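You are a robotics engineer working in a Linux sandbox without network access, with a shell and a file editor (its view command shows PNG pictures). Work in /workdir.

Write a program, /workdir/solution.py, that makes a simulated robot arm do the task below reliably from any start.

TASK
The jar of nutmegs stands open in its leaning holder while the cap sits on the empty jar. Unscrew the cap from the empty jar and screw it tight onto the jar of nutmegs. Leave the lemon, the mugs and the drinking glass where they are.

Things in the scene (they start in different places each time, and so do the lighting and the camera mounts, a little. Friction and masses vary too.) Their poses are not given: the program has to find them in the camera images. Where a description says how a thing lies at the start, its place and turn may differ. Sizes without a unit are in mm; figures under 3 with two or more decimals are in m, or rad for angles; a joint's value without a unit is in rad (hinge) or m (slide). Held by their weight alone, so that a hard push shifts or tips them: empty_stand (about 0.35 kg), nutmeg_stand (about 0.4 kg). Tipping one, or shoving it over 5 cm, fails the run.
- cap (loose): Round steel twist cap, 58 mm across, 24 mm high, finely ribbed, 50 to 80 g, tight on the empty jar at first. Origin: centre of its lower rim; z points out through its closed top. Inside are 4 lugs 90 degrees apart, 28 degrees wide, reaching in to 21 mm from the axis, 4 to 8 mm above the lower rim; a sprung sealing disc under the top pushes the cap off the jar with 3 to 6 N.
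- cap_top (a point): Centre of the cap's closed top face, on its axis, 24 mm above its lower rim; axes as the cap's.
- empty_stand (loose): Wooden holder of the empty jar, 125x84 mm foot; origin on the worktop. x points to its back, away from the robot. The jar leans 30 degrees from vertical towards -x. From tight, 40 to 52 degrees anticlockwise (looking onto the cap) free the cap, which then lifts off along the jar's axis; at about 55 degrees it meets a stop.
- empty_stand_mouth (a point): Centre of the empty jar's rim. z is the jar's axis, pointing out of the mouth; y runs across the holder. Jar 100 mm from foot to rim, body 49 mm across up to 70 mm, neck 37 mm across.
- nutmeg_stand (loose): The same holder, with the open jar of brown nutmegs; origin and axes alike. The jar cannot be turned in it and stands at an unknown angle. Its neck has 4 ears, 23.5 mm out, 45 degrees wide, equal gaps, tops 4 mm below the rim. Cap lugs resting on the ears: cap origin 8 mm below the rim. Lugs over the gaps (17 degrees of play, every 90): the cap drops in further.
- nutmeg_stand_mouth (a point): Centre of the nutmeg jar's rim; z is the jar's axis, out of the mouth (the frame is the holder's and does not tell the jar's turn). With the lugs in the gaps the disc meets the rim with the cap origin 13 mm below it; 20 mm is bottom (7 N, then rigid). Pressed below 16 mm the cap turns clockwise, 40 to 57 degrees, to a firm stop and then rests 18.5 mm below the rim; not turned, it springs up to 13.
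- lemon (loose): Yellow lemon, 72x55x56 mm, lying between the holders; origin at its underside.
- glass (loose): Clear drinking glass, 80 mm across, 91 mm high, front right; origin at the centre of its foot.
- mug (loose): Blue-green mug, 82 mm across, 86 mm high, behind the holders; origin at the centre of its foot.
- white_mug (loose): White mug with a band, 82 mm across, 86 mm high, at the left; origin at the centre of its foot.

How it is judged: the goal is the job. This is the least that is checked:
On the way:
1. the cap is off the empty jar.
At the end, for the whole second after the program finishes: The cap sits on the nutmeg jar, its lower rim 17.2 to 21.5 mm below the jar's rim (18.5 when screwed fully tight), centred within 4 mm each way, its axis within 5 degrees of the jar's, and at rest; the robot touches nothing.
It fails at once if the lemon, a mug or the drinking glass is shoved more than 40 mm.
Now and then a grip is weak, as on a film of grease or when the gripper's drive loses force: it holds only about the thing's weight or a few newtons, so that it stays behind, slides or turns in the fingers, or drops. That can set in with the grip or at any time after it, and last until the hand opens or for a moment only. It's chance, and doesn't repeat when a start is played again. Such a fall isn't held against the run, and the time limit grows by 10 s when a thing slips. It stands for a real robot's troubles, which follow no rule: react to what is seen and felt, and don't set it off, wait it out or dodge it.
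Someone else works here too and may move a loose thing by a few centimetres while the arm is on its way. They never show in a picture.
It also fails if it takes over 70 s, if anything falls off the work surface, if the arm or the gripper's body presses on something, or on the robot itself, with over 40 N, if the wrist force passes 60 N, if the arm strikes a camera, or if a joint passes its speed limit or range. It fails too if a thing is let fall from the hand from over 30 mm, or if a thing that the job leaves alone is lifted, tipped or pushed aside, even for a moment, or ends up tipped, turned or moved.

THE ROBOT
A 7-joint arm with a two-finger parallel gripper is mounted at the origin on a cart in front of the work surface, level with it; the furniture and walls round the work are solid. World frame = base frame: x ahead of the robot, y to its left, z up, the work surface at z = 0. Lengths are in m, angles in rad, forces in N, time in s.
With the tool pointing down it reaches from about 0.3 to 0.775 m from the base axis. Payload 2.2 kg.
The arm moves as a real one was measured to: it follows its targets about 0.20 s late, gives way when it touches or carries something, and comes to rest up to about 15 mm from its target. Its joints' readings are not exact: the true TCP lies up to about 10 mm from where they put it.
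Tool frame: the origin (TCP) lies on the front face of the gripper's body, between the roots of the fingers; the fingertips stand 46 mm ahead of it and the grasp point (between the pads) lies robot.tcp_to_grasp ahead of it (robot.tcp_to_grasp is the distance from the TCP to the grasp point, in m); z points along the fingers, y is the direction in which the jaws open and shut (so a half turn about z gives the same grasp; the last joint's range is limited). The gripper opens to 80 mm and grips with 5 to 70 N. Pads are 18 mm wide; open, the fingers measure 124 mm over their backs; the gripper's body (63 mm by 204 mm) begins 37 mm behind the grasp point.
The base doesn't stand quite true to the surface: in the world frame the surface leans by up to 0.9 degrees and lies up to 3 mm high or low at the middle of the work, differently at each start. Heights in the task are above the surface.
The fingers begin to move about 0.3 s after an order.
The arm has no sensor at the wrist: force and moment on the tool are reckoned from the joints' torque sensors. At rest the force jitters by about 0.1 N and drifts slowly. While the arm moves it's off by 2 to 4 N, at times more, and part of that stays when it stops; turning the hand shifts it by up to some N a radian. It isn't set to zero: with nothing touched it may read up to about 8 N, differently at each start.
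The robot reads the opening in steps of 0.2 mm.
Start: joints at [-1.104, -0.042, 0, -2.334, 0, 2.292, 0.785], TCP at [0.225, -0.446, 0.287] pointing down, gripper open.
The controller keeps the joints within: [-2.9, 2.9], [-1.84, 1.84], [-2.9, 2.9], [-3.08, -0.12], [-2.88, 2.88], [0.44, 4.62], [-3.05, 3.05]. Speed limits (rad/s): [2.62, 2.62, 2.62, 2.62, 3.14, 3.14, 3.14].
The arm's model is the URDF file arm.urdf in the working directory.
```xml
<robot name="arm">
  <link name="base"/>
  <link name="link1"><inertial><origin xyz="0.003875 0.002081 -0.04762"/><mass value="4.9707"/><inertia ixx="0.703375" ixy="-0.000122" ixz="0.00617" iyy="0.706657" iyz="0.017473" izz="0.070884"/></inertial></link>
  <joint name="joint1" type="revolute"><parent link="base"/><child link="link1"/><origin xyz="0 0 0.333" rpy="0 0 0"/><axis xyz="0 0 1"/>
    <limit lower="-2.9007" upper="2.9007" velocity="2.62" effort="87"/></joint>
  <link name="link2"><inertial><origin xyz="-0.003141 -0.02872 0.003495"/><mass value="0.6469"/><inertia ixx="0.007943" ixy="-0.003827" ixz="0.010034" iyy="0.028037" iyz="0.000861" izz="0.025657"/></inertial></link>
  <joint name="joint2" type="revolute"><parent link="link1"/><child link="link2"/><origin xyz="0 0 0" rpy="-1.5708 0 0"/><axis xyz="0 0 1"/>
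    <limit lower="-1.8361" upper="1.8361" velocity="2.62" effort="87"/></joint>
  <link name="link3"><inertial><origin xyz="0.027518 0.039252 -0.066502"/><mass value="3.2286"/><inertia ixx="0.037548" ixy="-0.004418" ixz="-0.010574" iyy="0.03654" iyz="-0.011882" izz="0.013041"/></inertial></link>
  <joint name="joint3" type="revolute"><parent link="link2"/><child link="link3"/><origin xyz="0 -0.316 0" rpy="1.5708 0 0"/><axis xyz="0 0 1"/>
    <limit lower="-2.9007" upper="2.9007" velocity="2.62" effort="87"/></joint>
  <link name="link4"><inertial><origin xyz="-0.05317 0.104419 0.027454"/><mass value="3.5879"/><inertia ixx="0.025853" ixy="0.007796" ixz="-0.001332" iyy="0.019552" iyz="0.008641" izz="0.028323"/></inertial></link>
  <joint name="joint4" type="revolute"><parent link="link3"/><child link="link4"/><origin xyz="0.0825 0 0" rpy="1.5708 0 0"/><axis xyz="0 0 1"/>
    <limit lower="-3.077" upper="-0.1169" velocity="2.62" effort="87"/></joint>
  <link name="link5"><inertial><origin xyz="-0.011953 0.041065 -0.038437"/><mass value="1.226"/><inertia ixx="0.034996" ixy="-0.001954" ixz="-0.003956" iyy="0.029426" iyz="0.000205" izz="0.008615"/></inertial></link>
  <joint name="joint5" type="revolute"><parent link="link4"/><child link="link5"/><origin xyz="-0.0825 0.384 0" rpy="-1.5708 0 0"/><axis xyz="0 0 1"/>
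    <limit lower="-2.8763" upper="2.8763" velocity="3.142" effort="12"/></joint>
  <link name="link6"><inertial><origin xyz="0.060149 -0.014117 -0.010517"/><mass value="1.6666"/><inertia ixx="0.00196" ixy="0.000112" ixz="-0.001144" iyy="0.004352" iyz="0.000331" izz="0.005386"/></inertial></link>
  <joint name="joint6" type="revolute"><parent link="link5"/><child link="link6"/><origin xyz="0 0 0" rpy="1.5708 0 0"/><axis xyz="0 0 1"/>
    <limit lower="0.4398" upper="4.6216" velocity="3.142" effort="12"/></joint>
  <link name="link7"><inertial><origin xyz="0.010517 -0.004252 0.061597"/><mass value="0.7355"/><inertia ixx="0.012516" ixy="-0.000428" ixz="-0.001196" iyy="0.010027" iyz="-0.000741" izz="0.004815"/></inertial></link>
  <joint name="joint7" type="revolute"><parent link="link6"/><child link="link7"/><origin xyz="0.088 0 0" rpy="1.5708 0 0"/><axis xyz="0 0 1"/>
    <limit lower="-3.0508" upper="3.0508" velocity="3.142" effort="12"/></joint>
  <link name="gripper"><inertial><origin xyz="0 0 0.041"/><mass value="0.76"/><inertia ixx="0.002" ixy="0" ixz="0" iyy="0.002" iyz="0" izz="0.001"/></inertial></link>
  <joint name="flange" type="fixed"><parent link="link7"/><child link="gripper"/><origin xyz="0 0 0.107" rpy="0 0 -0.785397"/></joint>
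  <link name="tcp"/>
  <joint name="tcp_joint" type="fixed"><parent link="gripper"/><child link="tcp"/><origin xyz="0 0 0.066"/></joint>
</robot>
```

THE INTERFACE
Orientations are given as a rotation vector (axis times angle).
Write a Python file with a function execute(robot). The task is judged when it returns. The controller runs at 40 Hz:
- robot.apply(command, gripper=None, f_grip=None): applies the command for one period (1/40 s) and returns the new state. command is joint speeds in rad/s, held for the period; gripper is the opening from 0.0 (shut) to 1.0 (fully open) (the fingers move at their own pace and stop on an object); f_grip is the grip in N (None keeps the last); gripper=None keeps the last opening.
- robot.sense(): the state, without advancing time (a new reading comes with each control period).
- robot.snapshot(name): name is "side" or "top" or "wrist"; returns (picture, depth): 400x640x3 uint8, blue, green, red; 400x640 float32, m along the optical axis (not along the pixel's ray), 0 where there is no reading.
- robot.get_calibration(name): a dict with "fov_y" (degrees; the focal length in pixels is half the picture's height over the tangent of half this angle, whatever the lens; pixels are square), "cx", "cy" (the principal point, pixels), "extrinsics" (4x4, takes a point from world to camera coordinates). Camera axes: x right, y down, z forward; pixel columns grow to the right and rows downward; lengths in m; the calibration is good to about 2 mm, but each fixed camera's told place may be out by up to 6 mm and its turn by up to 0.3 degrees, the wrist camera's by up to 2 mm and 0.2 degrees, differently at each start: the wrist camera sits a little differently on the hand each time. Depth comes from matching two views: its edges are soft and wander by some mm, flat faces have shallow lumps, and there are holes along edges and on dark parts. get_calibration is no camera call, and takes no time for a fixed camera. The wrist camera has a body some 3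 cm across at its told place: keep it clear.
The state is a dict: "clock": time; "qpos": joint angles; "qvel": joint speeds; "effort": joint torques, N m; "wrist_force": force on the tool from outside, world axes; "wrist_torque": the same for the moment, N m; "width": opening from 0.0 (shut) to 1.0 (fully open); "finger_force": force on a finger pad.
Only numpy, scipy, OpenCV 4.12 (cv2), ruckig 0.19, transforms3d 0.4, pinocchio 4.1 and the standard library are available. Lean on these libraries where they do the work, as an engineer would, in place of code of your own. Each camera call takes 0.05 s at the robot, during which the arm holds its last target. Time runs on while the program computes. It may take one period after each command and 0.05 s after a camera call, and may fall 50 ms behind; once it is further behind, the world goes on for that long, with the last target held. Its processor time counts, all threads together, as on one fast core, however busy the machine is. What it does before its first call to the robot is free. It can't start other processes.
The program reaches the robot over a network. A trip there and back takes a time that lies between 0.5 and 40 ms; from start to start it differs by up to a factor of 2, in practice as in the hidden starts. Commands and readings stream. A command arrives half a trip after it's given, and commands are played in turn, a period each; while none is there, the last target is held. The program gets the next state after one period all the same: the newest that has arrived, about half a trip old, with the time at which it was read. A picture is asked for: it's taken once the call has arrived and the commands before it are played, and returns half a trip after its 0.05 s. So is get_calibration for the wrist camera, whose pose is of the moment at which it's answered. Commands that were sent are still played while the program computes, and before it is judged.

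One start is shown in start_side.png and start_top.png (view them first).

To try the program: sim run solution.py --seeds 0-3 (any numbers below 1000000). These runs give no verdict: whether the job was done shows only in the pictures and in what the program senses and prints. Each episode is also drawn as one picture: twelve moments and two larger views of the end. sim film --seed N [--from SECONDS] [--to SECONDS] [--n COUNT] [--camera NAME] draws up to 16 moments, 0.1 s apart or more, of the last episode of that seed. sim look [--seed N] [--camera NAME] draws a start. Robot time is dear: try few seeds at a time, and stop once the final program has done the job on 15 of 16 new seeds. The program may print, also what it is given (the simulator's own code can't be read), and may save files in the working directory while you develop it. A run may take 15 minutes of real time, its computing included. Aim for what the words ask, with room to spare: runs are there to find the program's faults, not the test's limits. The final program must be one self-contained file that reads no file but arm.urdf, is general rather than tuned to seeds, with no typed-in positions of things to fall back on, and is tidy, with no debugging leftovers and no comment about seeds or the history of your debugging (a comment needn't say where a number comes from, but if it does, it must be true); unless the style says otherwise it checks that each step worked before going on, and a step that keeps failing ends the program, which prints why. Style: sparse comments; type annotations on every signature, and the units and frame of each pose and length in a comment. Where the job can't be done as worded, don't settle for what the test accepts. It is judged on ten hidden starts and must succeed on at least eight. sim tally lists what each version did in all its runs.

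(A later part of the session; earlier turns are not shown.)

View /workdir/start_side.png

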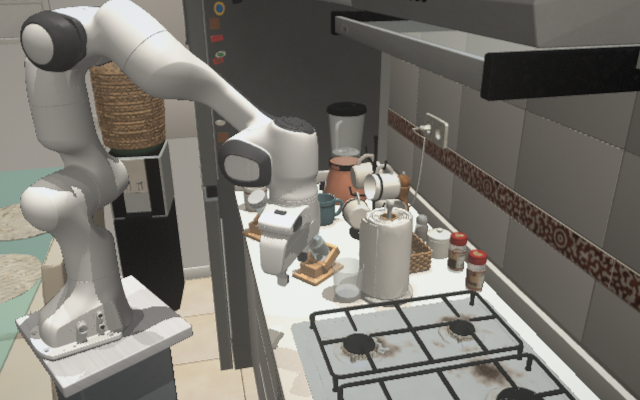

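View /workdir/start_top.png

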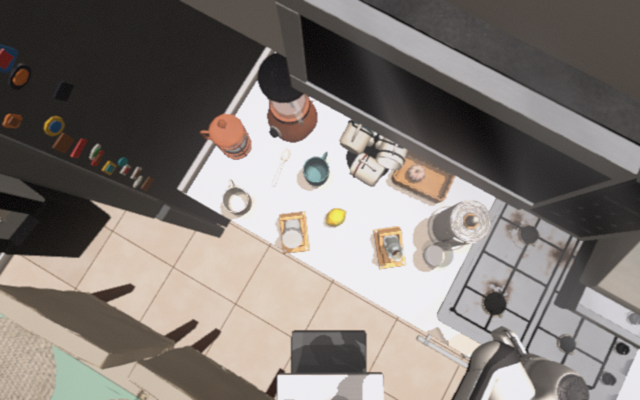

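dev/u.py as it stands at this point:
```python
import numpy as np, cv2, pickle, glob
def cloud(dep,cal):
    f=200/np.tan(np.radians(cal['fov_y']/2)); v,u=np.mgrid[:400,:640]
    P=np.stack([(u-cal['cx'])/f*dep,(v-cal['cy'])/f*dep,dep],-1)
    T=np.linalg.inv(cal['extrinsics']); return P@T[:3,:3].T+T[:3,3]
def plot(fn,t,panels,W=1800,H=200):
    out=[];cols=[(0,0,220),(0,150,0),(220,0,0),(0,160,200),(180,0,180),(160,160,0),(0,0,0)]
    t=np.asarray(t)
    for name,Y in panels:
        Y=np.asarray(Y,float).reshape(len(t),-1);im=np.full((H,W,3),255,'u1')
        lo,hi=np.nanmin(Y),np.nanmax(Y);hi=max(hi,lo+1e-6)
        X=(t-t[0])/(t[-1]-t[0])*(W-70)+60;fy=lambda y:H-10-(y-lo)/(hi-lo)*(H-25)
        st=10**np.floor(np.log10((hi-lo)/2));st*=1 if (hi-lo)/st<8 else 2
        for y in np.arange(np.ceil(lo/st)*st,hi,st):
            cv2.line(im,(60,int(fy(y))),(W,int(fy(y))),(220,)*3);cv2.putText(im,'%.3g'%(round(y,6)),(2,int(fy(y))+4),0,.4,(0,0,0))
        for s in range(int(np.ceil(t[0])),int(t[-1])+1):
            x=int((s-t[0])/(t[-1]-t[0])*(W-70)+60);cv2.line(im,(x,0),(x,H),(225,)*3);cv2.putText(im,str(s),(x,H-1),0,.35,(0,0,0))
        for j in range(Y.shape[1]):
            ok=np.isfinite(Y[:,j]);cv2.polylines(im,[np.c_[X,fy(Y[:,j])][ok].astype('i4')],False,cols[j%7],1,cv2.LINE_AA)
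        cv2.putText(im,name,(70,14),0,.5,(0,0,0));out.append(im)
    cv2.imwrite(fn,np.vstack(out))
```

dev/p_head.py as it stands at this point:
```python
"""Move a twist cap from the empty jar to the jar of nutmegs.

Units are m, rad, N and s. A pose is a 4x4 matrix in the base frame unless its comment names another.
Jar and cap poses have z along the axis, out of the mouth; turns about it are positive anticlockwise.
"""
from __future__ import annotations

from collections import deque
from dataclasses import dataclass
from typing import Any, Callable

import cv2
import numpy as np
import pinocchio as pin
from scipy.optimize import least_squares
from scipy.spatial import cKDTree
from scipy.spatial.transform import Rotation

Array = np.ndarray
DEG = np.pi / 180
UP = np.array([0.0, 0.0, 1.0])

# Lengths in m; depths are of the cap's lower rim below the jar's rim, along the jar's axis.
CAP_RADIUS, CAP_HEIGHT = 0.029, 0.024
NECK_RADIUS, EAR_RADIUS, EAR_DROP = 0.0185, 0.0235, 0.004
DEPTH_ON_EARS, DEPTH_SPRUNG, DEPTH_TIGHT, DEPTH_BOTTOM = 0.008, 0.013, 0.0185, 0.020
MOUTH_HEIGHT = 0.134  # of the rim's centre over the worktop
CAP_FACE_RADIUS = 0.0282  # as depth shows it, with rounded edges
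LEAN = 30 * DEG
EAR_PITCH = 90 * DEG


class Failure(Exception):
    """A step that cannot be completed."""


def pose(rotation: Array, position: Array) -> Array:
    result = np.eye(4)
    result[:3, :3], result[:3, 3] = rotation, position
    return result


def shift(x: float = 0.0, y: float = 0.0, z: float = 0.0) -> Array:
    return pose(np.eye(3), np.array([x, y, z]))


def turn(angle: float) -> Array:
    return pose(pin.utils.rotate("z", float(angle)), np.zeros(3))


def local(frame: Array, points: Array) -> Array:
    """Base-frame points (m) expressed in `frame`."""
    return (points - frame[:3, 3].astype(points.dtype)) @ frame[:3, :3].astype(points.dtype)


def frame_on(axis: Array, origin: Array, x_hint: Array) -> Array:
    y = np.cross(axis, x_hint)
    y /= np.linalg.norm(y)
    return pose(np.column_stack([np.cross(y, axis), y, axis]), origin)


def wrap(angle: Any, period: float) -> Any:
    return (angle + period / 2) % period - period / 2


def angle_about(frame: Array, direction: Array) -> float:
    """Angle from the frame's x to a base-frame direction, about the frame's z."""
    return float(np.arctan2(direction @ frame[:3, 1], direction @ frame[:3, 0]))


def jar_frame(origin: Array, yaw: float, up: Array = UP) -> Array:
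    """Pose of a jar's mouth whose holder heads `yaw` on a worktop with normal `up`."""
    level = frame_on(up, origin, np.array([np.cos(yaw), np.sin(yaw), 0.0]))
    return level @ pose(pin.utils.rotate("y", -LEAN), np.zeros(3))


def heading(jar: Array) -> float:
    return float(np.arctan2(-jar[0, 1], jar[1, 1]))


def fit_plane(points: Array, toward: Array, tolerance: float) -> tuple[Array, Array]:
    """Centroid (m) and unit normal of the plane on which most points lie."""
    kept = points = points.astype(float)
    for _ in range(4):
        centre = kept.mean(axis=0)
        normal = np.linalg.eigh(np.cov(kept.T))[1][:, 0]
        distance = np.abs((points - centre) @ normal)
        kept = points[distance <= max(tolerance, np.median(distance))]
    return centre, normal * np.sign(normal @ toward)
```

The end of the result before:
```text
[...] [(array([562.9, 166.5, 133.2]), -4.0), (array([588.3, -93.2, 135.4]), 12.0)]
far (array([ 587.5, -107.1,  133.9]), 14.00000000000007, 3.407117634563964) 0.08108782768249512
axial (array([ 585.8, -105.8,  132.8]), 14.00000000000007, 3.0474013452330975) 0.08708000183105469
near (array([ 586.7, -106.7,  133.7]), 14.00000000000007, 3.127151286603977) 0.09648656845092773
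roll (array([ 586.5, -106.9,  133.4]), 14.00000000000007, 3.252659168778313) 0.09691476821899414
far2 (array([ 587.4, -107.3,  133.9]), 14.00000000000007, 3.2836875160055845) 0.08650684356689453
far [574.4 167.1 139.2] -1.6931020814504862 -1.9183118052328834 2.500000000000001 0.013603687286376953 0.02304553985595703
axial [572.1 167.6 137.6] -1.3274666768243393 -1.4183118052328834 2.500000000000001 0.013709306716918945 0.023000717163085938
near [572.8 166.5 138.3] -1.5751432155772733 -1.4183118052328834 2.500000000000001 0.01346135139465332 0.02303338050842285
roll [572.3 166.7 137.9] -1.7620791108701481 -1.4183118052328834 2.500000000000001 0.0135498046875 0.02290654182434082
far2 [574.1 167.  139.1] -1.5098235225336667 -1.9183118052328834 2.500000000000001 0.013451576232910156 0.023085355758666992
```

```bash
cd /workdir; cat > dev/p_arm.py <<'E'
class Arm:
    """Tracks joint references on the compliant arm by offsetting its targets against friction and lag."""

    DT = 1 / 40
    DELAY = 3  # periods from a command to its effect on the readings
    OPENING = 0.08  # m
    # The arm pulls towards its target with a joint spring plus a spring at the flange (N m/rad, N/m).
    JOINT_STIFFNESS = np.diag([40.0, 30, 50, 25, 35, 25, 10])
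    FLANGE_STIFFNESS = np.diag([400.0, 400, 400, 15, 15, 15])
    JOINT_DAMPING = np.diag([4.0, 6, 5, 5, 3, 2, 1])
    FLANGE_DAMPING = np.diag([37.0, 37, 37, 2, 2, 2])
    FRICTION = np.array([0.73, 1.13, 0.6, 0.89, 1.2, 0.55, 0.4])  # N m
    BIAS = np.array([0.0, -1.1, 0.0, 0.24, 0.1, 0.2, 0.09])  # N m
    # Elbow swung to the left, which keeps the wrist off its singularity when the tool leans forward.
    POSTURE = np.array([1.3, 1.05, -1.45, -2.35, 1.8, 2.2, -0.4])

    def __init__(self, robot: Any, model: pin.Model) -> None:
        self.robot, self.model, self.data = robot, model, model.createData()
        self.tcp_id, self.flange_id = model.getFrameId("tcp"), model.getFrameId("gripper")
        self.state = robot.sense()
        self.target = self.reference = np.array(self.state["qpos"])
        self.past = deque([self.reference] * (self.DELAY + 1), maxlen=self.DELAY + 1)
        self.velocity, self.drive, self.trim = np.zeros(7), np.zeros(7), np.zeros(7)
        self.push = np.zeros(3)  # N, base frame: force to exert with the tool
        self.touching = False
        self.opening, self.grip = 1.0, 40.0

    def forward(self, q: Array) -> Array:
        pin.framesForwardKinematics(self.model, self.data, q)
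        return self.data.oMf[self.tcp_id].homogeneous

    def jacobian(self, q: Array, frame: int) -> Array:
        return pin.computeFrameJacobian(self.model, self.data, q, frame, pin.LOCAL_WORLD_ALIGNED)

    def inverse(self, goal: Array, q: Array, repose: bool = False) -> Array:
        """Joints near `q` that put the TCP at `goal`; `repose` also restores the elbow's swing."""
        for _ in range(100):
            now = self.forward(q)
            error = np.r_[goal[:3, 3] - now[:3, 3], pin.log3(goal[:3, :3] @ now[:3, :3].T)]
            jacobian = self.jacobian(q, self.tcp_id)
            if repose:
                error, jacobian = np.r_[error, self.POSTURE[1] - q[1]], np.vstack([jacobian, np.eye(7)[1]])
            if np.abs(error).max() < 2e-5:
                break
            change = jacobian.T @ np.linalg.solve(jacobian @ jacobian.T + 1e-6 * np.eye(len(error)), error)
            q = q + change * min(1.0, 0.3 / np.abs(change).max())
        if (np.abs(error).max() > 1e-3 or np.any(q < self.model.lowerPositionLimit + 0.08)
                or np.any(q > self.model.upperPositionLimit - 0.08)):
            raise Failure(f"the point {np.round(goal[:3, 3], 3)} is out of reach")
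        return q

    @property
    def tcp(self) -> Array:
        return self.forward(self.state["qpos"])

    @property
    def goal(self) -> Array:
        return self.forward(self.reference)

    @property
    def width(self) -> float:
        return self.state["width"] * self.OPENING

    @property
    def force(self) -> Array:
        return np.array(self.state["wrist_force"])

    def step(self, reference: Array) -> None:
        velocity = (reference - self.reference) / self.DT
        acceleration = np.clip((velocity - self.velocity) / self.DT, -6, 6)
        error = self.past[0] - self.state["qpos"]
        flange = self.jacobian(reference, self.flange_id)
        stiffness = self.JOINT_STIFFNESS + flange.T @ self.FLANGE_STIFFNESS @ flange
        damping = self.JOINT_DAMPING + flange.T @ self.FLANGE_DAMPING @ flange
        self.drive += 0.6 * (np.clip(velocity / 0.01 + error / 0.003, -1, 1) - self.drive)
        if not self.touching and np.abs(velocity).max() < 0.5:
            self.trim = np.clip(self.trim + 2.5 * self.DT * stiffness @ np.clip(error, -0.006, 0.006), -2, 2)
        torque = (damping @ velocity + pin.crba(self.model, self.data, reference) @ acceleration
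                  + 0.8 * self.FRICTION * self.drive + self.BIAS + self.trim
                  + self.jacobian(reference, self.tcp_id)[:3].T @ self.push)
        command = np.clip((reference + np.linalg.solve(stiffness, torque) - self.target) / self.DT, -2.2, 2.2)
        self.state = self.robot.apply(command, gripper=self.opening, f_grip=self.grip)
        self.target = self.target + command * self.DT
        self.reference, self.velocity = reference, velocity
        self.past.append(reference)

    def hold(self, duration: float, until: Callable[[], bool] = lambda: False) -> bool:
        for _ in range(round(duration / self.DT)):
            self.step(self.reference)
            if until():
                return True
        return False

    def settle(self, tolerance: float = 0.0006, patience: float = 1.2) -> None:
        """Wait until the TCP rests within `tolerance` (m) of its goal."""
        self.hold(0.15)
        self.hold(patience, lambda: np.linalg.norm(self.tcp[:3, 3] - self.goal[:3, 3]) < tolerance
                  and np.abs(self.state["qvel"]).max() < 0.015)

    def relax(self) -> None:
        """Take the present pose as the goal."""
        self.reference, self.velocity = np.array(self.state["qpos"]), np.zeros(7)
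        self.past.extend([self.reference] * len(self.past))

    def follow(self, path: Callable[[float], Array], duration: float,
               until: Callable[[], bool] = lambda: False) -> bool:
        """Run along TCP poses path(0..1); returns whether `until` ended it early."""
        for fraction in smooth_ramp(duration, self.DT):
            self.step(self.inverse(path(fraction), self.reference))
            if until():
                return True
        return False

    def line(self, goal: Array, speed: float = 0.1, until: Callable[[], bool] = lambda: False) -> bool:
        """Move the TCP straight to `goal` at a mean `speed` (m/s)."""
        start = self.goal
        travel, rotation = goal[:3, 3] - start[:3, 3], pin.log3(goal[:3, :3] @ start[:3, :3].T)
        duration = 0.3 + max(np.linalg.norm(travel) / speed, np.linalg.norm(rotation) / 1.0)
        return self.follow(lambda s: pose(pin.exp3(s * rotation) @ start[:3, :3], start[:3, 3] + s * travel),
                           duration, until)

    def swing(self, goal: Array) -> None:
        """Move in joint space to the working posture with the TCP at `goal`."""
        start, end = self.reference, self.inverse(goal, self.POSTURE, repose=True)
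        for fraction in smooth_ramp(0.6 + np.abs(end - start).max() / 1.1, self.DT):
            self.step(start + fraction * (end - start))

    def look(self, camera: str = "wrist") -> View:
        image, depth = self.robot.snapshot(camera)
        calibration = self.robot.get_calibration(camera)
        self.state = self.robot.sense()
        return View(image, depth, calibration)


def smooth_ramp(duration: float, period: float) -> Array:
    u = np.linspace(0, 1, max(2, round(duration / period)) + 1)[1:]
    return u - np.sin(2 * np.pi * u) / (2 * np.pi)


E
cat > dev/p_exp.py <<'E'
FLIP = np.diag([1.0, -1, -1, 1])
def hand(jar, z, roll, x=0.0): return jar @ turn(roll) @ shift(x, 0, z) @ FLIP
def table(view):
    p = view.points[::4, ::4][view.valid[::4, ::4]]
    return fit_plane(p[np.abs(p[:, 2]) < 0.025], UP, 0.002)
def execute(robot):
    np.set_printoptions(precision=1,suppress=True,linewidth=160)
    arm = Arm(robot, pin.buildModelFromUrdf("arm.urdf"))
    def say(*a): print('%.1f'%arm.state['clock'],*a)
    (empty, nut), top = find_holders(arm.look("top"))
    r0=-25*DEG
    arm.swing(hand(empty, .15, r0)); arm.settle(.002)
    v=arm.look(); cap=find_cap(v,empty,.07); g=cap_grain(v,cap); say('cap',cap[:3,3]*1e3,g/DEG, 'up',table(v)[1]/DEG,table(v)[0]*1e3)
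    arm.line(hand(cap,.065,r0)); arm.settle()
    v=arm.look(); cap=find_cap(v,cap,.07); g=cap_grain(v,cap); say('cap',cap[:3,3]*1e3,g/DEG)
    arm.line(hand(cap,.024,r0),.06); arm.settle()
    v=arm.look(); c=find_cap(v,cap,.02); say('cap',c[:3,3]*1e3,local(arm.tcp,c[:3,3])*1e3)
    arm.touching=True; arm.opening=0; arm.hold(1.0); arm.relax()
    v=arm.look(); c=find_cap(v,cap,.02); say('cap',c[:3,3]*1e3,local(arm.tcp,c[:3,3])*1e3,arm.width,cap_grain(v,c)/DEG)
    cap=c; T=arm.tcp; arm.push=-cap[:3,2]*3; arm.hold(.3)
    arm.follow(lambda s: cap@turn(s*47*DEG)@np.linalg.inv(cap)@T,2.5); arm.hold(.3)
    v=arm.look(); c=find_cap(v,cap,.02); say('turned',local(cap,c[:3,3])*1e3,local(arm.tcp,c[:3,3])*1e3,cap_grain(v,c)/DEG,holder_yaw(v,c[:3,3],heading(cap),.4)/DEG)
    arm.push=np.zeros(3); arm.hold(.4); F=arm.force
    if arm.line(shift(*cap[:3,2]*.035)@arm.goal,.03,lambda: (arm.force-F)@cap[:3,2]<-6): say('stuck'); return
    arm.touching=False; arm.settle()
    v=arm.look(); c=find_cap(v,shift(*cap[:3,2]*.035)@cap,.02); say('lifted',local(arm.tcp,c[:3,3])*1e3,cap_grain(v,c)/DEG)
    c=c@turn(cap_grain(v,c)); held=np.linalg.inv(arm.tcp)@c; gr=angle_about(cap,c[:3,0])
    empty=cap@shift(z=-.0055)
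    arm.line(hand(empty,.07,r0+47*DEG,-.05)); arm.settle()
    v=arm.look(); e,ph=find_mouth(v,empty,table(v)[1],arm.tcp@held@shift(z=-.03)); say('empty',local(empty,e[:3,3])*1e3,ph/DEG,'grain-gap',wrap(gr-ph-45*DEG,EAR_PITCH)/DEG)
    r=r0+47*DEG
    arm.line(hand(empty,.11,r,-.03)); arm.line(hand(nut,.11,r,-.03),.2); arm.line(hand(nut,.09,r,-.05)); arm.settle()
    v=arm.look(); nut,pn=find_mouth(v,nut,table(v)[1],arm.tcp@held@shift(z=-.03)); say('nut',nut[:3,3]*1e3,heading(nut)/DEG,pn/DEG)
    a=gr+wrap(pn-ph,EAR_PITCH); r+=a-gr
    arm.line(hand(nut,.07,r,-.05)); arm.settle()
    v=arm.look(); nut,pn2=fit_mouth(v,nut); say('nut',nut[:3,3]*1e3,pn2/DEG)
    def at(depth,angle): return nut@turn(angle)@shift(z=CAP_HEIGHT-depth)@np.linalg.inv(held)
    arm.line(at(-.03,a)); arm.settle()
    v=arm.look(); m=fit_mouth(v,nut,pn); say('hover',m and local(nut,m[0][:3,3])*1e3)
    arm.line(at(-.012,a),.05); arm.settle()
    v=arm.look(); m=fit_mouth(v,nut,pn); say('hover',m and local(nut,m[0][:3,3])*1e3)
    arm.line(at(0,a),.03); arm.touching=True
    def where(): 
        C=arm.tcp@held@shift(z=-CAP_HEIGHT); return local(nut,C[:3,3])*1e3,(angle_about(nut,C[:3,0])-a)/DEG
    arm.line(at(.014,a),.015); arm.hold(.3); say('in',*where())
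    for k in range(20): arm.push=-nut[:3,2]*k*.4; arm.hold(.025)
    arm.line(at(.020,a),.015); arm.hold(.3); say('pressed',*where())
    v=arm.look()
    arm.follow(lambda s: at(.02,a-s*40*DEG),2); 
    for k in range(100): arm.step(arm.inverse(at(.02,a-(40+k*.14)*DEG),arm.reference))
    arm.hold(.3); say('tight',*where()); v=arm.look()
    arm.relax(); arm.push=np.zeros(3); arm.hold(.3); arm.opening=1; arm.hold(.8); arm.touching=False
    arm.line(shift(*nut[:3,2]*.06)@arm.goal); arm.settle()
    v=arm.look(); c=find_cap(v,nut,.03); say('end',local(nut,c[:3,3])*1e3,wrap(cap_grain(v,c)-a,np.pi)/DEG,holder_yaw(v,c[:3,3],heading(cap),.4)/DEG)
E
cat > dev/wrap.py <<'E'
import pickle, time, importlib.util, sys, traceback, numpy as np
class Rec:
    def __init__(s,r): s.r=r;s.log=[];s.shots=[];s.tcp_to_grasp=r.tcp_to_grasp;s.arm=None;s.hook=None
    def apply(s,c,gripper=None,f_grip=None):
        if s.hook: c,gripper,f_grip=s.hook(s,c,gripper,f_grip)
        st=s.r.apply(c,gripper=gripper,f_grip=f_grip);a=s.arm
        s.log.append(dict(st,cmd=c,target=a.target+c/40,ref=a.reference,past=a.past[0],trim=a.trim,push=a.push,touch=a.touching));return st
    def sense(s): return s.r.sense()
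    def snapshot(s,n): s.last=s.r.snapshot(n);return s.last
    def get_calibration(s,n):
        c=s.r.get_calibration(n);s.shots.append((n,s.last,c,s.r.sense()));return c
def run(robot,path,hook=None):
    sp=importlib.util.spec_from_file_location('sol',path);m=importlib.util.module_from_spec(sp);sys.modules['sol']=m;sp.loader.exec_module(m)
    R=Rec(robot);R.hook=hook;init=m.Arm.__init__
    def f(self,*a):R.arm=self;init(self,*a)
    m.Arm.__init__=f;R.mod=m
    try: m.execute(R)
    except Exception: print(traceback.format_exc())
    finally:
        fn='data/r_%d.pkl'%(time.time()*1e3%1e8);print('LOG',fn);pickle.dump((R.log,R.shots),open(fn,'wb'))
E
cat > dev/run_exp.py <<'E'
import sys;sys.path.insert(0,'/workdir/dev')
import wrap
def execute(robot): wrap.run(robot,'/workdir/dev/exp.py')
E
cat dev/p_head.py dev/p_vision.py dev/p_arm.py dev/p_exp.py > dev/exp.py
cat > dev/t2.py <<'E'
from u import *
from exp import *
class R:
    def sense(s): return {'qpos':np.array([-1.104,-.042,0,-2.334,0,2.292,.785])}
np.set_printoptions(precision=2,suppress=True,linewidth=160)
a=Arm(R(),pin.buildModelFromUrdf('arm.urdf'))
print(pin.crba(a.model,a.data,a.POSTURE))
for x,y,yaw in((.45,-.12,-.4),(.58,-.22,.15),(.57,.16,.15),(.66,.03,-.25)):
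    q=a.inverse(hand(jar_frame(np.array([x,y,.134]),yaw),.15,-.4),a.POSTURE,True);print(q)
    print(np.array([np.r_[a.forward(a.reference+s*(q-a.reference))[:3,3],a.forward(a.reference+s*(q-a.reference))[:3,2]] for s in np.linspace(0,1,9)]).T)
E
python3 dev/t2.py
```

```text
[[ 1.71  0.05  0.63  0.73 -0.02 -0.1  -0.01]
 [ 0.05  0.66  0.35 -0.1  -0.03  0.01 -0.  ]
 [ 0.63  0.35  1.19 -0.   -0.05 -0.16 -0.  ]
 [ 0.73 -0.1  -0.    1.05  0.   -0.04 -0.01]
 [-0.02 -0.03 -0.05  0.    0.03 -0.    0.  ]
 [-0.1   0.01 -0.16 -0.04 -0.    0.06  0.  ]
 [-0.01 -0.   -0.   -0.01  0.    0.    0.01]]
[ 1.85  1.05 -1.83 -2.82  1.56  2.4   0.39]
[[ 0.23  0.28  0.3   0.29  0.28  0.29  0.31  0.35  0.38]
 [-0.45 -0.38 -0.3  -0.25 -0.22 -0.2  -0.19 -0.15 -0.09]
 [ 0.29  0.2   0.13  0.08  0.07  0.08  0.12  0.18  0.26]
 [ 0.    0.   -0.06 -0.15 -0.22 -0.21 -0.09  0.14  0.46]
 [ 0.    0.21  0.34  0.36  0.29  0.14 -0.04 -0.18 -0.19]
 [-1.   -0.98 -0.94 -0.92 -0.93 -0.97 -0.99 -0.97 -0.87]]
[ 0.98  1.05 -1.62 -2.29  1.68  1.91 -0.4 ]
[[ 0.23  0.26  0.28  0.29  0.31  0.33  0.37  0.43  0.51]
 [-0.45 -0.41 -0.38 -0.34 -0.33 -0.32 -0.31 -0.29 -0.23]
 [ 0.29  0.22  0.17  0.12  0.1   0.1   0.13  0.18  0.26]
 [ 0.    0.04  0.05  0.05  0.06  0.09  0.17  0.3   0.49]
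 [ 0.    0.21  0.37  0.45  0.45  0.39  0.28  0.15  0.07]
 [-1.   -0.98 -0.93 -0.89 -0.89 -0.92 -0.95 -0.94 -0.87]]
[ 1.92  1.05 -1.61 -2.44  1.59  2.34  0.36]
[[ 0.23  0.3   0.35  0.38  0.4   0.43  0.46  0.49  0.5 ]
 [-0.45 -0.38 -0.31 -0.24 -0.18 -0.13 -0.06  0.03  0.15]
 [ 0.29  0.22  0.16  0.11  0.09  0.09  0.12  0.18  0.26]
 [ 0.    0.03 -0.02 -0.09 -0.14 -0.11  0.01  0.24  0.49]
 [ 0.    0.18  0.3   0.32  0.27  0.15  0.03 -0.02  0.07]
 [-1.   -0.98 -0.95 -0.94 -0.95 -0.98 -1.   -0.97 -0.87]]
[ 1.5   1.05 -1.48 -2.2   1.44  2.42  0.69]
[[ 0.23  0.29  0.35  0.39  0.42  0.46  0.51  0.56  0.59]
 [-0.45 -0.4  -0.35 -0.3  -0.26 -0.21 -0.16 -0.07  0.05]
 [ 0.29  0.23  0.18  0.13  0.11  0.11  0.13  0.19  0.26]
 [ 0.    0.04  0.02 -0.02 -0.05 -0.04  0.06  0.24  0.48]
 [ 0.    0.14  0.23  0.25  0.2   0.1  -0.03 -0.13 -0.12]
 [-1.   -0.99 -0.97 -0.97 -0.98 -0.99 -1.   -0.96 -0.87]]
```

```bash
cd /workdir; python3 - <<'E'
s=open('dev/p_arm.py').read()
a=s.index('    def line(self'); b=s.index('    def look(self')
s=s[:a]+'''    def line(self, goal: Array, speed: float = 0.1, until: Callable[[], bool] = lambda: False) -> bool:
        """Move the TCP straight to `goal` at a mean `speed` (m/s)."""
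        start = self.goal
        rotation = np.linalg.norm(pin.log3(goal[:3, :3] @ start[:3, :3].T))
        duration = 0.3 + max(np.linalg.norm(goal[:3, 3] - start[:3, 3]) / speed, rotation / 1.0)
        return self.follow(lambda s: between(start, goal, s), duration, until)

    def swing(self, goal: Array) -> None:
        """Move the TCP straight to `goal` while the joints pass into the working posture."""
        start, first, last = self.goal, self.reference, self.inverse(goal, self.POSTURE, repose=True)
        knots = np.linspace(0, 1, 21)
        path = CubicSpline(knots, [self.inverse(between(start, goal, s), first + s * (last - first)) for s in knots])
        for fraction in smooth_ramp(0.5 + np.abs(path(knots, 1)).max() / 1.0, self.DT):
            self.step(path(fraction))

'''+s[b:]
s=s.replace('def smooth_ramp','''def between(start: Array, end: Array, fraction: float) -> Array:
    rotation = pin.exp3(fraction * pin.log3(end[:3, :3] @ start[:3, :3].T))
    return pose(rotation @ start[:3, :3], start[:3, 3] + fraction * (end[:3, 3] - start[:3, 3]))


def smooth_ramp''')
open('dev/p_arm.py','w').write(s)
E
sed -i 's/^from scipy.optimize/from scipy.interpolate import CubicSpline\nfrom scipy.optimize/; /import Rotation/d' dev/p_head.py
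cat dev/p_head.py dev/p_vision.py dev/p_arm.py dev/p_exp.py > dev/exp.py
cat > dev/t2.py <<'E'
from u import *
from exp import *
class R:
    def sense(s): return {'qpos':np.array([-1.104,-.042,0,-2.334,0,2.292,.785])}
np.set_printoptions(precision=2,suppress=True,linewidth=160)
for x,y,yaw in((.44,-.11,-.42),(.48,-.2,-.2),(.58,-.22,.15),(.57,.16,.15),(.66,.03,-.25)):
  for roll in (-1.2,0,1.2):
    a=Arm(R(),pin.buildModelFromUrdf('arm.urdf'));Q=[];a.step=Q.append
    a.swing(hand(jar_frame(np.array([x,y,.134]),yaw),.15,roll));Q=np.array(Q)
    print(len(Q)/40,abs(np.diff(Q,axis=0)).max(0)*40,abs(np.diff(Q,2,axis=0)).max()*1600,Q.min(0)[3],Q[-1])
E
python3 dev/t2.py
```

```text
21.025 [3.45 2.5  3.03 0.08 3.16 0.35 2.1 ] 11.387261685545313 -2.8654488759490464 [ 1.93  1.05 -1.84 -2.86  1.53  2.43  1.26]
21.5 [3.49 2.44 3.02 0.07 3.24 0.18 2.25] 11.282518162713728 -2.8651814620760216 [ 1.93  1.05 -1.84 -2.86  1.53  2.43  0.06]
21.7 [3.53 2.42 3.   0.07 3.35 0.05 2.44] 11.480341442715236 -2.8674069933826294 [ 1.93  1.05 -1.84 -2.86  1.53  2.43 -1.14]
16.625 [3.49 2.36 3.22 0.13 3.26 0.62 2.19] 14.692223544760076 -2.6554640155449953 [ 1.39  1.05 -1.78 -2.66  1.68  2.14  0.69]
17.55 [3.54 2.22 3.19 0.11 3.36 0.47 2.4 ] 14.413792439495987 -2.661003254379471 [ 1.39  1.05 -1.78 -2.66  1.68  2.14 -0.51]
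19.1 [3.5  2.01 3.05 0.07 3.41 0.27 2.56] 13.19073350981389 -2.6772313377579424 [ 1.39  1.05 -1.78 -2.66  1.68  2.14 -1.71]
9.6 [2.82 2.07 2.7  0.24 3.2  0.73 2.12] 23.103094832263782 -2.461781072999739 [ 0.98  1.05 -1.62 -2.29  1.68  1.91  0.4 ]
10.9 [3.06 1.85 2.84 0.23 3.21 0.61 2.37] 20.3400736647247 -2.5017938954836305 [ 0.98  1.05 -1.62 -2.29  1.68  1.91 -0.8 ]
12.8 [3.21 1.47 2.88 0.2  3.11 0.44 2.51] 18.08144665399176 -2.545534152110547 [ 0.98  1.05 -1.62 -2.29  1.68  1.91 -2.  ]
22.95 [3.47 2.33 2.97 0.14 2.89 0.52 1.86] 10.60039862417117 -2.8312596123682447 [ 1.92  1.05 -1.61 -2.44  1.59  2.34  1.16]
23.65 [3.51 2.24 2.94 0.12 3.01 0.38 2.05] 10.342236321802822 -2.8423451643836866 [ 1.92  1.05 -1.61 -2.44  1.59  2.34 -0.04]
24.625 [3.5  2.13 2.84 0.08 3.21 0.18 2.29] 9.9939168209493 -2.847138008238298 [ 1.92  1.05 -1.61 -2.44  1.59  2.34 -1.24]
17.25 [3.23 1.61 2.76 0.13 3.03 0.16 1.98] 13.09190493834791 -2.6454752519082474 [ 1.5   1.05 -1.48 -2.2   1.44  2.42  1.49]
18.25 [3.3  1.74 2.82 0.1  3.12 0.09 2.17] 12.768121704554147 -2.64655432420549 [ 1.5   1.05 -1.48 -2.2   1.44  2.42  0.29]
18.3 [3.2  1.79 2.71 0.1  3.28 0.24 2.41] 13.127064915106246 -2.642754696748459 [ 1.5   1.05 -1.48 -2.2   1.44  2.42 -0.91]
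```

```bash
cd /workdir; python3 - <<'E'
s=open('dev/p_arm.py').read()
a=s.index('        start, first, last'); b=s.index('        for fraction in smooth_ramp(0.5')
s=s[:a]+'''        start, last = self.goal, self.inverse(goal, self.POSTURE, repose=True)
        knots, joints = np.linspace(0, 1, 21), [self.reference]
        for index in range(1, len(knots)):
            seed = joints[-1] + (last - joints[-1]) / (len(knots) - index)
            joints.append(self.inverse(between(start, goal, knots[index]), seed))
        path = CubicSpline(knots, joints)
'''+s[b:]
open('dev/p_arm.py','w').write(s)
E
cat dev/p_head.py dev/p_vision.py dev/p_arm.py dev/p_exp.py > dev/exp.py; python3 dev/t2.py
```

```text
81.55 [0.55 0.25 0.43 0.02 0.48 0.06 0.31] 0.24915916210481726 -2.949155617983082 [ 1.93  1.05 -1.84 -2.86  1.53  2.43  1.26]
80.075 [0.55 0.25 0.43 0.02 0.49 0.07 0.33] 0.25141088438651593 -2.9516861457455414 [ 1.93  1.05 -1.84 -2.86  1.53  2.43  0.06]
79.15 [0.55 0.26 0.43 0.02 0.5  0.07 0.36] 0.25202722255741605 -2.9611243882248983 [ 1.93  1.05 -1.84 -2.86  1.53  2.43 -1.14]
62.175 [0.5  0.21 0.41 0.03 0.52 0.1  0.36] 0.3280213196052095 -2.7779677261641065 [ 1.39  1.05 -1.78 -2.66  1.68  2.14  0.69]
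64.625 [0.49 0.2  0.4  0.02 0.53 0.1  0.39] 0.32036224386704504 -2.771321931427161 [ 1.39  1.05 -1.78 -2.66  1.68  2.14 -0.51]
68.2 [0.48 0.18 0.38 0.02 0.54 0.1  0.42] 0.3044727395286273 -2.7629214227824197 [ 1.39  1.05 -1.78 -2.66  1.68  2.14 -1.71]
6.9 [1.03 0.88 0.83 0.2  1.35 0.64 0.8 ] 4.982798215669959 -2.45298915819503 [ 0.98  1.05 -1.62 -2.29  1.68  1.91  0.4 ]
7.55 [0.92 0.81 0.74 0.21 1.35 0.66 1.07] 3.8255791372053594 -2.4938976981436998 [ 0.98  1.05 -1.62 -2.29  1.68  1.91 -0.8 ]
7.65 [0.9  0.81 0.69 0.24 1.37 0.73 1.34] 3.6595318409878175 -2.540857445489113 [ 0.98  1.05 -1.62 -2.29  1.68  1.91 -2.  ]
42.8 [0.55 0.2  0.42 0.04 0.59 0.15 0.42] 0.5383040710864151 -2.8401000773819445 [ 1.92  1.05 -1.61 -2.44  1.59  2.34  1.16]
41.175 [0.55 0.21 0.43 0.05 0.64 0.16 0.48] 0.5917138780475284 -2.8540582040240148 [ 1.92  1.05 -1.61 -2.44  1.59  2.34 -0.04]
39.7 [0.56 0.23 0.43 0.05 0.69 0.17 0.55] 0.6410400208469724 -2.867519108861103 [ 1.92  1.05 -1.61 -2.44  1.59  2.34 -1.24]
12.025 [0.96 0.46 0.77 0.19 1.11 0.29 0.68] 3.145402289948507 -2.652085690893413 [ 1.5   1.05 -1.48 -2.2   1.44  2.42  1.49]
13.125 [0.93 0.4  0.77 0.17 1.1  0.27 0.8 ] 2.8803884026977755 -2.6567548815138284 [ 1.5   1.05 -1.48 -2.2   1.44  2.42  0.29]
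14.35 [0.89 0.35 0.76 0.16 1.09 0.26 0.9 ] 2.6171864950111257 -2.655918532907125 [ 1.5   1.05 -1.48 -2.2   1.44  2.42 -0.91]
```

```bash
cd /workdir; sed -i 's/POSTURE = np.array(.*/POSTURE = np.array([-1.8, -1.0, 1.7, -2.35, 1.8, 2.2, -0.4])/' dev/p_arm.py; cat dev/p_head.py dev/p_vision.py dev/p_arm.py dev/p_exp.py > dev/exp.py; sed -i 's/,.15,roll/,.13,roll/' dev/t2.py; python3 dev/t2.py
cat > dev/t3.py <<'E'
from u import *
from exp import *
class R:
    def sense(s): return {'qpos':np.array([-1.104,-.042,0,-2.334,0,2.292,.785])}
np.set_printoptions(precision=2,suppress=True,linewidth=160)
a=Arm(R(),pin.buildModelFromUrdf('arm.urdf'))
for x,y,yaw in((.45,-.12,-.4),(.58,-.22,.15),(.57,.16,.15),(.66,.03,-.25)):
    q=a.inverse(hand(jar_frame(np.array([x,y,.134]),yaw),.13,-.4),a.POSTURE,True);print(q)
    print(np.array([np.r_[a.forward(a.reference+s*(q-a.reference))[:3,3],a.forward(a.reference+s*(q-a.reference))[:3,2]] for s in np.linspace(0,1,9)]).T)
E
python3 dev/t3.py
```

```text
2.6 [0.29 0.72 1.12 0.58 1.57 0.39 0.42] 2.4488005210692165 -2.843586200655654 [-1.29 -1.    1.38 -2.82  1.61  2.48  1.2 ]
2.7 [0.31 0.68 1.07 0.58 1.59 0.46 0.85] 2.6656664903017546 -2.8486662174743227 [-1.29 -1.    1.38 -2.82  1.61  2.48 -0.  ]
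2.975 [0.34 0.61 0.99 0.55 1.59 0.5  1.65] 2.9271961023288995 -2.8605164296619696 [-1.29 -1.    1.38 -2.82  1.61  2.48 -1.2 ]
3.0 [0.54 0.94 1.13 0.32 1.42 0.58 0.36] 2.2609626143047734 -2.634730737120683 [-1.8  -1.    1.43 -2.63  1.72  2.2   0.66]
3.05 [0.53 0.92 1.12 0.34 1.49 0.69 1.19] 2.355319034713599 -2.6531589835095315 [-1.8  -1.    1.43 -2.63  1.72  2.2  -0.54]
3.925 [0.43 0.73 0.87 0.3  1.31 0.67 1.66] 2.2408149591178983 -2.680414353920688 [-1.8  -1.    1.43 -2.63  1.72  2.2  -1.74]
40.225 [0.41 0.26 0.43 0.05 0.4  0.16 0.26] 0.4429988271237306 -2.4413155668075475 [-2.19 -1.    1.59 -2.26  1.69  1.98  0.39]
5.6 [1.84 0.81 2.1  0.24 1.54 0.63 1.28] 14.999522919780617 -2.4727664583604296 [-2.19 -1.    1.59 -2.26  1.69  1.98 -0.81]
5.4 [1.38 0.8  1.65 0.28 1.44 0.74 1.63] 8.936783179161623 -2.5179514339152465 [-2.19 -1.    1.59 -2.26  1.69  1.98 -2.01]
2.6 [0.28 0.66 1.47 0.61 1.6  0.24 0.35] 2.862523442599496 -2.7638013575716704 [-1.28 -1.    1.61 -2.4   1.61  2.41  1.13]
2.65 [0.29 0.64 1.46 0.65 1.6  0.36 0.79] 2.906669808343487 -2.7894124153267734 [-1.28 -1.    1.61 -2.4   1.61  2.41 -0.07]
2.8 [0.3  0.63 1.38 0.66 1.62 0.47 1.6 ] 3.1878625047383924 -2.8206636833698138 [-1.28 -1.    1.61 -2.4   1.61  2.41 -1.27]
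3.1 [0.76 0.9  1.64 0.53 1.09 0.39 0.44] 4.278094739970939 -2.611366956414498 [-1.7  -1.    1.75 -2.17  1.43  2.49  1.48]
2.975 [0.7  0.87 1.66 0.57 1.21 0.42 0.58] 4.062570390424014 -2.630604622966221 [-1.7  -1.    1.75 -2.17  1.43  2.49  0.28]
2.9 [0.59 0.82 1.66 0.61 1.37 0.49 1.48] 3.633373915050697 -2.648671990458789 [-1.7  -1.    1.75 -2.17  1.43  2.49 -0.92]
[-1.36 -1.    1.39 -2.79  1.63  2.45  0.33]
[[ 0.23  0.29  0.34  0.38  0.4   0.41  0.42  0.41  0.39]
 [-0.45 -0.39 -0.33 -0.27 -0.21 -0.16 -0.12 -0.1  -0.09]
 [ 0.29  0.32  0.35  0.37  0.37  0.35  0.32  0.29  0.25]
 [ 0.    0.15  0.27  0.35  0.41  0.45  0.46  0.47  0.46]
 [ 0.   -0.   -0.   -0.   -0.01 -0.02 -0.06 -0.12 -0.19]
 [-1.   -0.99 -0.96 -0.94 -0.91 -0.9  -0.88 -0.88 -0.87]]
[-2.19 -1.    1.59 -2.26  1.69  1.98 -0.41]
[[ 0.23  0.27  0.31  0.35  0.39  0.43  0.47  0.5   0.52]
 [-0.45 -0.42 -0.39 -0.35 -0.31 -0.27 -0.25 -0.23 -0.23]
 [ 0.29  0.35  0.4   0.44  0.45  0.44  0.4   0.33  0.25]
 [ 0.    0.16  0.29  0.39  0.46  0.5   0.51  0.51  0.49]
 [ 0.   -0.02 -0.04 -0.05 -0.05 -0.03 -0.01  0.03  0.07]
 [-1.   -0.99 -0.96 -0.92 -0.89 -0.87 -0.86 -0.86 -0.87]]
[-1.28 -1.    1.61 -2.4   1.61  2.41  0.33]
[[ 0.23  0.31  0.39  0.44  0.48  0.51  0.52  0.52  0.51]
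 [-0.45 -0.39 -0.32 -0.23 -0.14 -0.05  0.04  0.11  0.15]
 [ 0.29  0.34  0.39  0.43  0.44  0.42  0.39  0.33  0.25]
 [ 0.    0.17  0.31  0.42  0.49  0.53  0.54  0.52  0.49]
 [ 0.   -0.03 -0.04 -0.03 -0.    0.03  0.06  0.08  0.07]
 [-1.   -0.98 -0.95 -0.91 -0.87 -0.85 -0.84 -0.85 -0.87]]
[-1.7  -1.    1.75 -2.17  1.43  2.49  0.68]
[[ 0.23  0.3   0.37  0.43  0.49  0.53  0.57  0.59  0.6 ]
 [-0.45 -0.41 -0.36 -0.29 -0.21 -0.13 -0.05  0.01  0.05]
 [ 0.29  0.36  0.42  0.47  0.49  0.47  0.43  0.35  0.25]
 [ 0.    0.17  0.32  0.43  0.51  0.56  0.57  0.54  0.48]
 [ 0.   -0.08 -0.14 -0.18 -0.18 -0.18 -0.16 -0.14 -0.12]
 [-1.   -0.98 -0.94 -0.88 -0.84 -0.81 -0.81 -0.83 -0.87]]
```

```bash
cd /workdir; python3 - <<'E'
s=open('dev/p_arm.py').read()
a=s.index('        start, last = self.goal'); b=s.index('        for fraction in smooth_ramp(0.5')
s=s[:a]+'''        knots = np.linspace(0, 1, 11)
        joints = np.linspace(self.reference, self.inverse(goal, self.POSTURE, repose=True), len(knots))
        for q, point in zip(joints, np.linspace(self.goal[:3, 3], goal[:3, 3], len(knots))):
            for _ in range(4):
                q += np.linalg.pinv(self.jacobian(q, self.tcp_id)[:3]) @ (point - self.forward(q)[:3, 3])
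        path = CubicSpline(knots, joints)
'''+s[b:]
open('dev/p_arm.py','w').write(s)
E
sed -i 's/hand(empty, .15, r0)/hand(empty, .13, r0)/' dev/p_exp.py
cat dev/p_head.py dev/p_vision.py dev/p_arm.py dev/p_exp.py > dev/exp.py; echo "    print('     tilt',[round(a.forward(q)[2,2],2) for q in Q[::10]])" >> dev/t2.py;  python3 dev/t2.py | sed 's/np.float64//g'
```

```text
2.2 [0.38 1.03 1.5  0.64 1.5  0.29 0.38] 2.7397628073096314 -2.830962175384983 [-1.29 -1.    1.38 -2.82  1.61  2.48  1.2 ]
     tilt [(-1.0), (-1.0), (-1.0), (-0.98), (-0.95), (-0.94), (-0.92), (-0.89), (-0.87)]
2.2 [0.38 1.03 1.5  0.64 1.5  0.29 0.71] 2.739763181448396 -2.8309621610306106 [-1.29 -1.    1.38 -2.82  1.61  2.48 -0.  ]
     tilt [(-1.0), (-1.0), (-1.0), (-0.98), (-0.95), (-0.94), (-0.92), (-0.89), (-0.87)]
2.475 [0.34 0.92 1.34 0.57 1.33 0.26 1.6 ] 2.1774677148101773 -2.830968748232648 [-1.29 -1.    1.38 -2.82  1.61  2.48 -1.2 ]
     tilt [(-1.0), (-1.0), (-1.0), (-0.99), (-0.96), (-0.95), (-0.94), (-0.91), (-0.88), (-0.87)]
2.725 [0.92 1.4  1.56 0.3  1.33 0.35 0.09] 4.42060996893936 -2.6265848424842333 [-1.8  -1.    1.43 -2.63  1.72  2.2   0.66]
     tilt [(-1.0), (-1.0), (-1.0), (-0.99), (-0.96), (-0.91), (-0.88), (-0.9), (-0.9), (-0.88), (-0.87)]
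2.725 [0.92 1.4  1.56 0.3  1.33 0.35 0.97] 4.420638217871442 -2.6265857512686996 [-1.8  -1.    1.43 -2.63  1.72  2.2  -0.54]
     tilt [(-1.0), (-1.0), (-1.0), (-0.99), (-0.96), (-0.91), (-0.88), (-0.9), (-0.9), (-0.88), (-0.87)]
3.025 [0.83 1.26 1.41 0.27 1.2  0.31 1.67] 3.5618576135973967 -2.6265859743237505 [-1.8  -1.    1.43 -2.63  1.72  2.2  -1.74]
     tilt [(-1.0), (-1.0), (-1.0), (-0.99), (-0.97), (-0.94), (-0.9), (-0.89), (-0.9), (-0.89), (-0.88), (-0.87), (-0.87)]
4.925 [1.2  2.05 1.62 0.26 0.89 0.85 0.16] 12.350566294536748 -2.4227110979505078 [-2.19 -1.    1.59 -2.26  1.69  1.98  0.39]
     tilt [(-1.0), (-1.0), (-1.0), (-1.0), (-1.0), (-0.99), (-0.98), (-0.96), (-0.92), (-0.87), (-0.81), (-0.82), (-0.92), (-0.93), (-0.92), (-0.9), (-0.89), (-0.88), (-0.87), (-0.87)]
4.925 [1.2  2.05 1.62 0.26 0.89 0.85 0.65] 12.350547645271703 -2.4227114614848264 [-2.19 -1.    1.59 -2.26  1.69  1.98 -0.81]
     tilt [(-1.0), (-1.0), (-1.0), (-1.0), (-1.0), (-0.99), (-0.98), (-0.96), (-0.92), (-0.87), (-0.81), (-0.82), (-0.92), (-0.93), (-0.92), (-0.9), (-0.89), (-0.88), (-0.87), (-0.87)]
4.925 [1.2  2.05 1.62 0.26 0.89 0.85 1.13] 12.350547913201403 -2.4227114530093563 [-2.19 -1.    1.59 -2.26  1.69  1.98 -2.01]
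     tilt [(-1.0), (-1.0), (-1.0), (-1.0), (-1.0), (-0.99), (-0.98), (-0.96), (-0.92), (-0.87), (-0.81), (-0.82), (-0.92), (-0.93), (-0.92), (-0.9), (-0.89), (-0.88), (-0.87), (-0.87)]
2.45 [0.19 0.84 1.6  0.54 1.35 0.17 0.28] 3.044017274766375 -2.6989872345289423 [-1.28 -1.    1.61 -2.4   1.61  2.41  1.13]
     tilt [(-1.0), (-1.0), (-1.0), (-0.99), (-0.97), (-0.97), (-0.96), (-0.92), (-0.88), (-0.87)]
2.45 [0.19 0.84 1.6  0.54 1.35 0.17 0.69] 3.044019043750268 -2.6989872441227494 [-1.28 -1.    1.61 -2.4   1.61  2.41 -0.07]
     tilt [(-1.0), (-1.0), (-1.0), (-0.99), (-0.97), (-0.97), (-0.96), (-0.92), (-0.88), (-0.87)]
2.55 [0.18 0.8  1.54 0.52 1.3  0.17 1.61] 2.8208325236192877 -2.6989836954044106 [-1.28 -1.    1.61 -2.4   1.61  2.41 -1.27]
     tilt [(-1.0), (-1.0), (-1.0), (-0.99), (-0.97), (-0.97), (-0.96), (-0.94), (-0.89), (-0.87), (-0.87)]
3.2 [0.82 1.41 1.75 0.43 0.98 0.3  0.43] 6.868220335452868 -2.536570839521206 [-1.7  -1.    1.75 -2.17  1.43  2.49  1.48]
     tilt [(-1.0), (-1.0), (-1.0), (-1.0), (-0.99), (-0.98), (-0.96), (-0.96), (-0.96), (-0.93), (-0.89), (-0.87), (-0.87)]
3.2 [0.82 1.41 1.75 0.43 0.98 0.3  0.32] 6.868221424530674 -2.536571080339499 [-1.7  -1.    1.75 -2.17  1.43  2.49  0.28]
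     tilt [(-1.0), (-1.0), (-1.0), (-1.0), (-0.99), (-0.98), (-0.96), (-0.96), (-0.96), (-0.93), (-0.89), (-0.87), (-0.87)]
3.2 [0.82 1.41 1.75 0.43 0.98 0.3  1.07] 6.868222805944679 -2.5365707641704898 [-1.7  -1.    1.75 -2.17  1.43  2.49 -0.92]
     tilt [(-1.0), (-1.0), (-1.0), (-1.0), (-0.99), (-0.98), (-0.96), (-0.96), (-0.96), (-0.93), (-0.89), (-0.87), (-0.87)]
```

```bash
cd /workdir; python3 - <<'E'
s=open('dev/p_arm.py').read()
a=s.index('            for _ in range(4):'); b=s.index('        path = Cubic')
s=s[:a]+'''            linear = self.jacobian(q, self.tcp_id)[:3]
            q += linear.T @ np.linalg.solve(linear @ linear.T + 0.02 * np.eye(3), point - self.forward(q)[:3, 3])
'''+s[b:]
s=s.replace("Move the TCP straight to `goal` while the joints pass into the working posture.","Pass into the working posture with the TCP at `goal`, keeping the TCP near the straight line.")
open('dev/p_arm.py','w').write(s)
E
cat dev/p_head.py dev/p_vision.py dev/p_arm.py dev/p_exp.py > dev/exp.py; sed -i '$d' dev/t2.py; echo "    if roll==0:print(np.array([a.forward(q)[:3,3] for q in Q[::10]]).T)" >> dev/t2.py;  python3 dev/t2.py; sim run dev/run_exp.py --seeds 5-5
```

```text
2.175 [0.31 0.93 1.42 0.73 1.49 0.24 0.38] 2.3876201784013062 -2.8470139007910364 [-1.29 -1.    1.38 -2.82  1.61  2.48  1.2 ]
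2.175 [0.31 0.93 1.42 0.73 1.49 0.24 0.72] 2.3876206461455496 -2.847013766946036 [-1.29 -1.    1.38 -2.82  1.61  2.48 -0.  ]
[[ 0.23  0.23  0.24  0.26  0.3   0.33  0.36  0.37  0.38]
 [-0.45 -0.44 -0.41 -0.35 -0.26 -0.18 -0.13 -0.1  -0.08]
 [ 0.29  0.29  0.29  0.28  0.28  0.27  0.26  0.25  0.25]]
2.475 [0.28 0.82 1.25 0.64 1.31 0.21 1.6 ] 2.035757016694184 -2.847013734563386 [-1.29 -1.    1.38 -2.82  1.61  2.48 -1.2 ]
2.25 [0.77 1.11 1.53 0.49 1.53 0.11 0.11] 2.846331632627397 -2.6614208551275818 [-1.8  -1.    1.43 -2.63  1.72  2.2   0.66]
2.25 [0.77 1.11 1.53 0.49 1.53 0.11 1.17] 2.8463266363129236 -2.6614217859769633 [-1.8  -1.    1.43 -2.63  1.72  2.2  -0.54]
[[ 0.23  0.23  0.24  0.26  0.3   0.33  0.37  0.4   0.41]
 [-0.45 -0.44 -0.42 -0.38 -0.31 -0.25 -0.22 -0.2  -0.19]
 [ 0.29  0.29  0.29  0.28  0.28  0.28  0.27  0.25  0.25]]
3.025 [0.57 0.83 1.14 0.36 1.14 0.08 1.67] 1.7298843124478935 -2.661408997266672 [-1.8  -1.    1.43 -2.63  1.72  2.2  -1.74]
2.65 [1.13 1.31 1.63 0.38 1.28 0.24 0.3 ] 3.6008377085025245 -2.473081109771544 [-2.19 -1.    1.59 -2.26  1.69  1.98  0.39]
2.65 [1.13 1.31 1.63 0.38 1.28 0.24 1.2 ] 3.600862471696331 -2.473078535136389 [-2.19 -1.    1.59 -2.26  1.69  1.98 -0.81]
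[[ 0.23  0.23  0.24  0.26  0.3   0.34  0.39  0.44  0.49  0.51  0.52]
 [-0.45 -0.44 -0.43 -0.41 -0.36 -0.3  -0.26 -0.25 -0.24 -0.23 -0.23]
 [ 0.29  0.29  0.29  0.29  0.29  0.29  0.29  0.27  0.26  0.25  0.25]]
3.3 [0.91 1.05 1.31 0.3  1.03 0.19 1.69] 2.326865149256463 -2.473070892537017 [-2.19 -1.    1.59 -2.26  1.69  1.98 -2.01]
2.375 [0.21 0.88 1.52 0.57 1.35 0.3  0.29] 2.7706138474542286 -2.6988689298513506 [-1.28 -1.    1.61 -2.4   1.61  2.41  1.13]
2.375 [0.21 0.88 1.52 0.57 1.35 0.3  0.72] 2.7706140143390456 -2.698868958089381 [-1.28 -1.    1.61 -2.4   1.61  2.41 -0.07]
[[ 0.23  0.23  0.25  0.28  0.33  0.38  0.44  0.48  0.5   0.51]
 [-0.45 -0.44 -0.41 -0.33 -0.22 -0.1   0.01  0.1   0.14  0.15]
 [ 0.29  0.29  0.29  0.29  0.29  0.28  0.27  0.25  0.25  0.25]]
2.55 [0.2  0.82 1.42 0.53 1.25 0.28 1.61] 2.4031798860868037 -2.6987619810547034 [-1.28 -1.    1.61 -2.4   1.61  2.41 -1.27]
2.575 [0.55 0.83 1.6  0.63 1.11 0.3  0.54] 2.823968179843561 -2.576469050426453 [-1.7  -1.    1.75 -2.17  1.43  2.49  1.48]
2.575 [0.55 0.83 1.6  0.63 1.11 0.3  0.4 ] 2.8239677198204305 -2.5764694249331126 [-1.7  -1.    1.75 -2.17  1.43  2.49  0.28]
[[ 0.23  0.23  0.24  0.28  0.33  0.39  0.46  0.53  0.57  0.59  0.6 ]
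 [-0.45 -0.44 -0.42 -0.37 -0.28 -0.18 -0.1  -0.03  0.02  0.04  0.05]
 [ 0.29  0.29  0.29  0.29  0.3   0.3   0.28  0.27  0.25  0.25  0.25]]
2.575 [0.55 0.83 1.6  0.63 1.11 0.3  1.33] 2.823968551250289 -2.5764689494426336 [-1.7  -1.    1.75 -2.17  1.43  2.49 -0.92]
seed 5: ran (41.5 s, 0.5 s of it while the program computed)
  peaks (forces smoothed over 0.04 s; joint_speed as a share of its limit): {'wrist_N': 7.47, 'joint_speed': 0.6}
  printed:
    3.6 cap [654.4  38.6 138.5] 0.0 up [-0.4  0.4 57.3] [671.   32.1   7.1]
    5.9 cap [654.9  39.7 138. ] -25.0
    8.3 cap [654.9  40.2 137.5] [-0.  -0.8 23.6]
    9.4 cap [654.2  39.3 137.5] [ 0.2  0.9 23.6] 0.05686658385093168 -27.5
    12.6 turned [2.4 2.3 1.7] [ 0.2  0.8 23.6] 22.5 -22.470613768400444
    15.6 lifted [ 0.2  0.7 23.6] 21.499999999999996
    17.8 empty [ 2.3  2.2 -1.8] -22.818033490315152 grain-gap -0.6820320157930597
    21.4 nut [ 512.5 -236.4  126.3] -5.499999999999959 19.378883598013253
    23.8 nut [ 511.6 -235.1  125.4] 19.11819653631804
    26.1 hover [1.9 0.9 0.5]
    28.1 hover None
    30.4 in [  0.6   0.6 -12.8] 0.07821638819583533
    31.9 pressed [  1.8   1.1 -20.5] 0.09253060673893201
    36.7 tight [  4.5   0.9 -19.6] -53.05824732531434
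    40.1 end [ 4.7 -0.3  5.7] -26.696851582220187 -9.970613768400447
    LOG data/r_23017435.pkl
seed 5 drawn, picture: /workdir/pics/film_19_5.png
1 run
```

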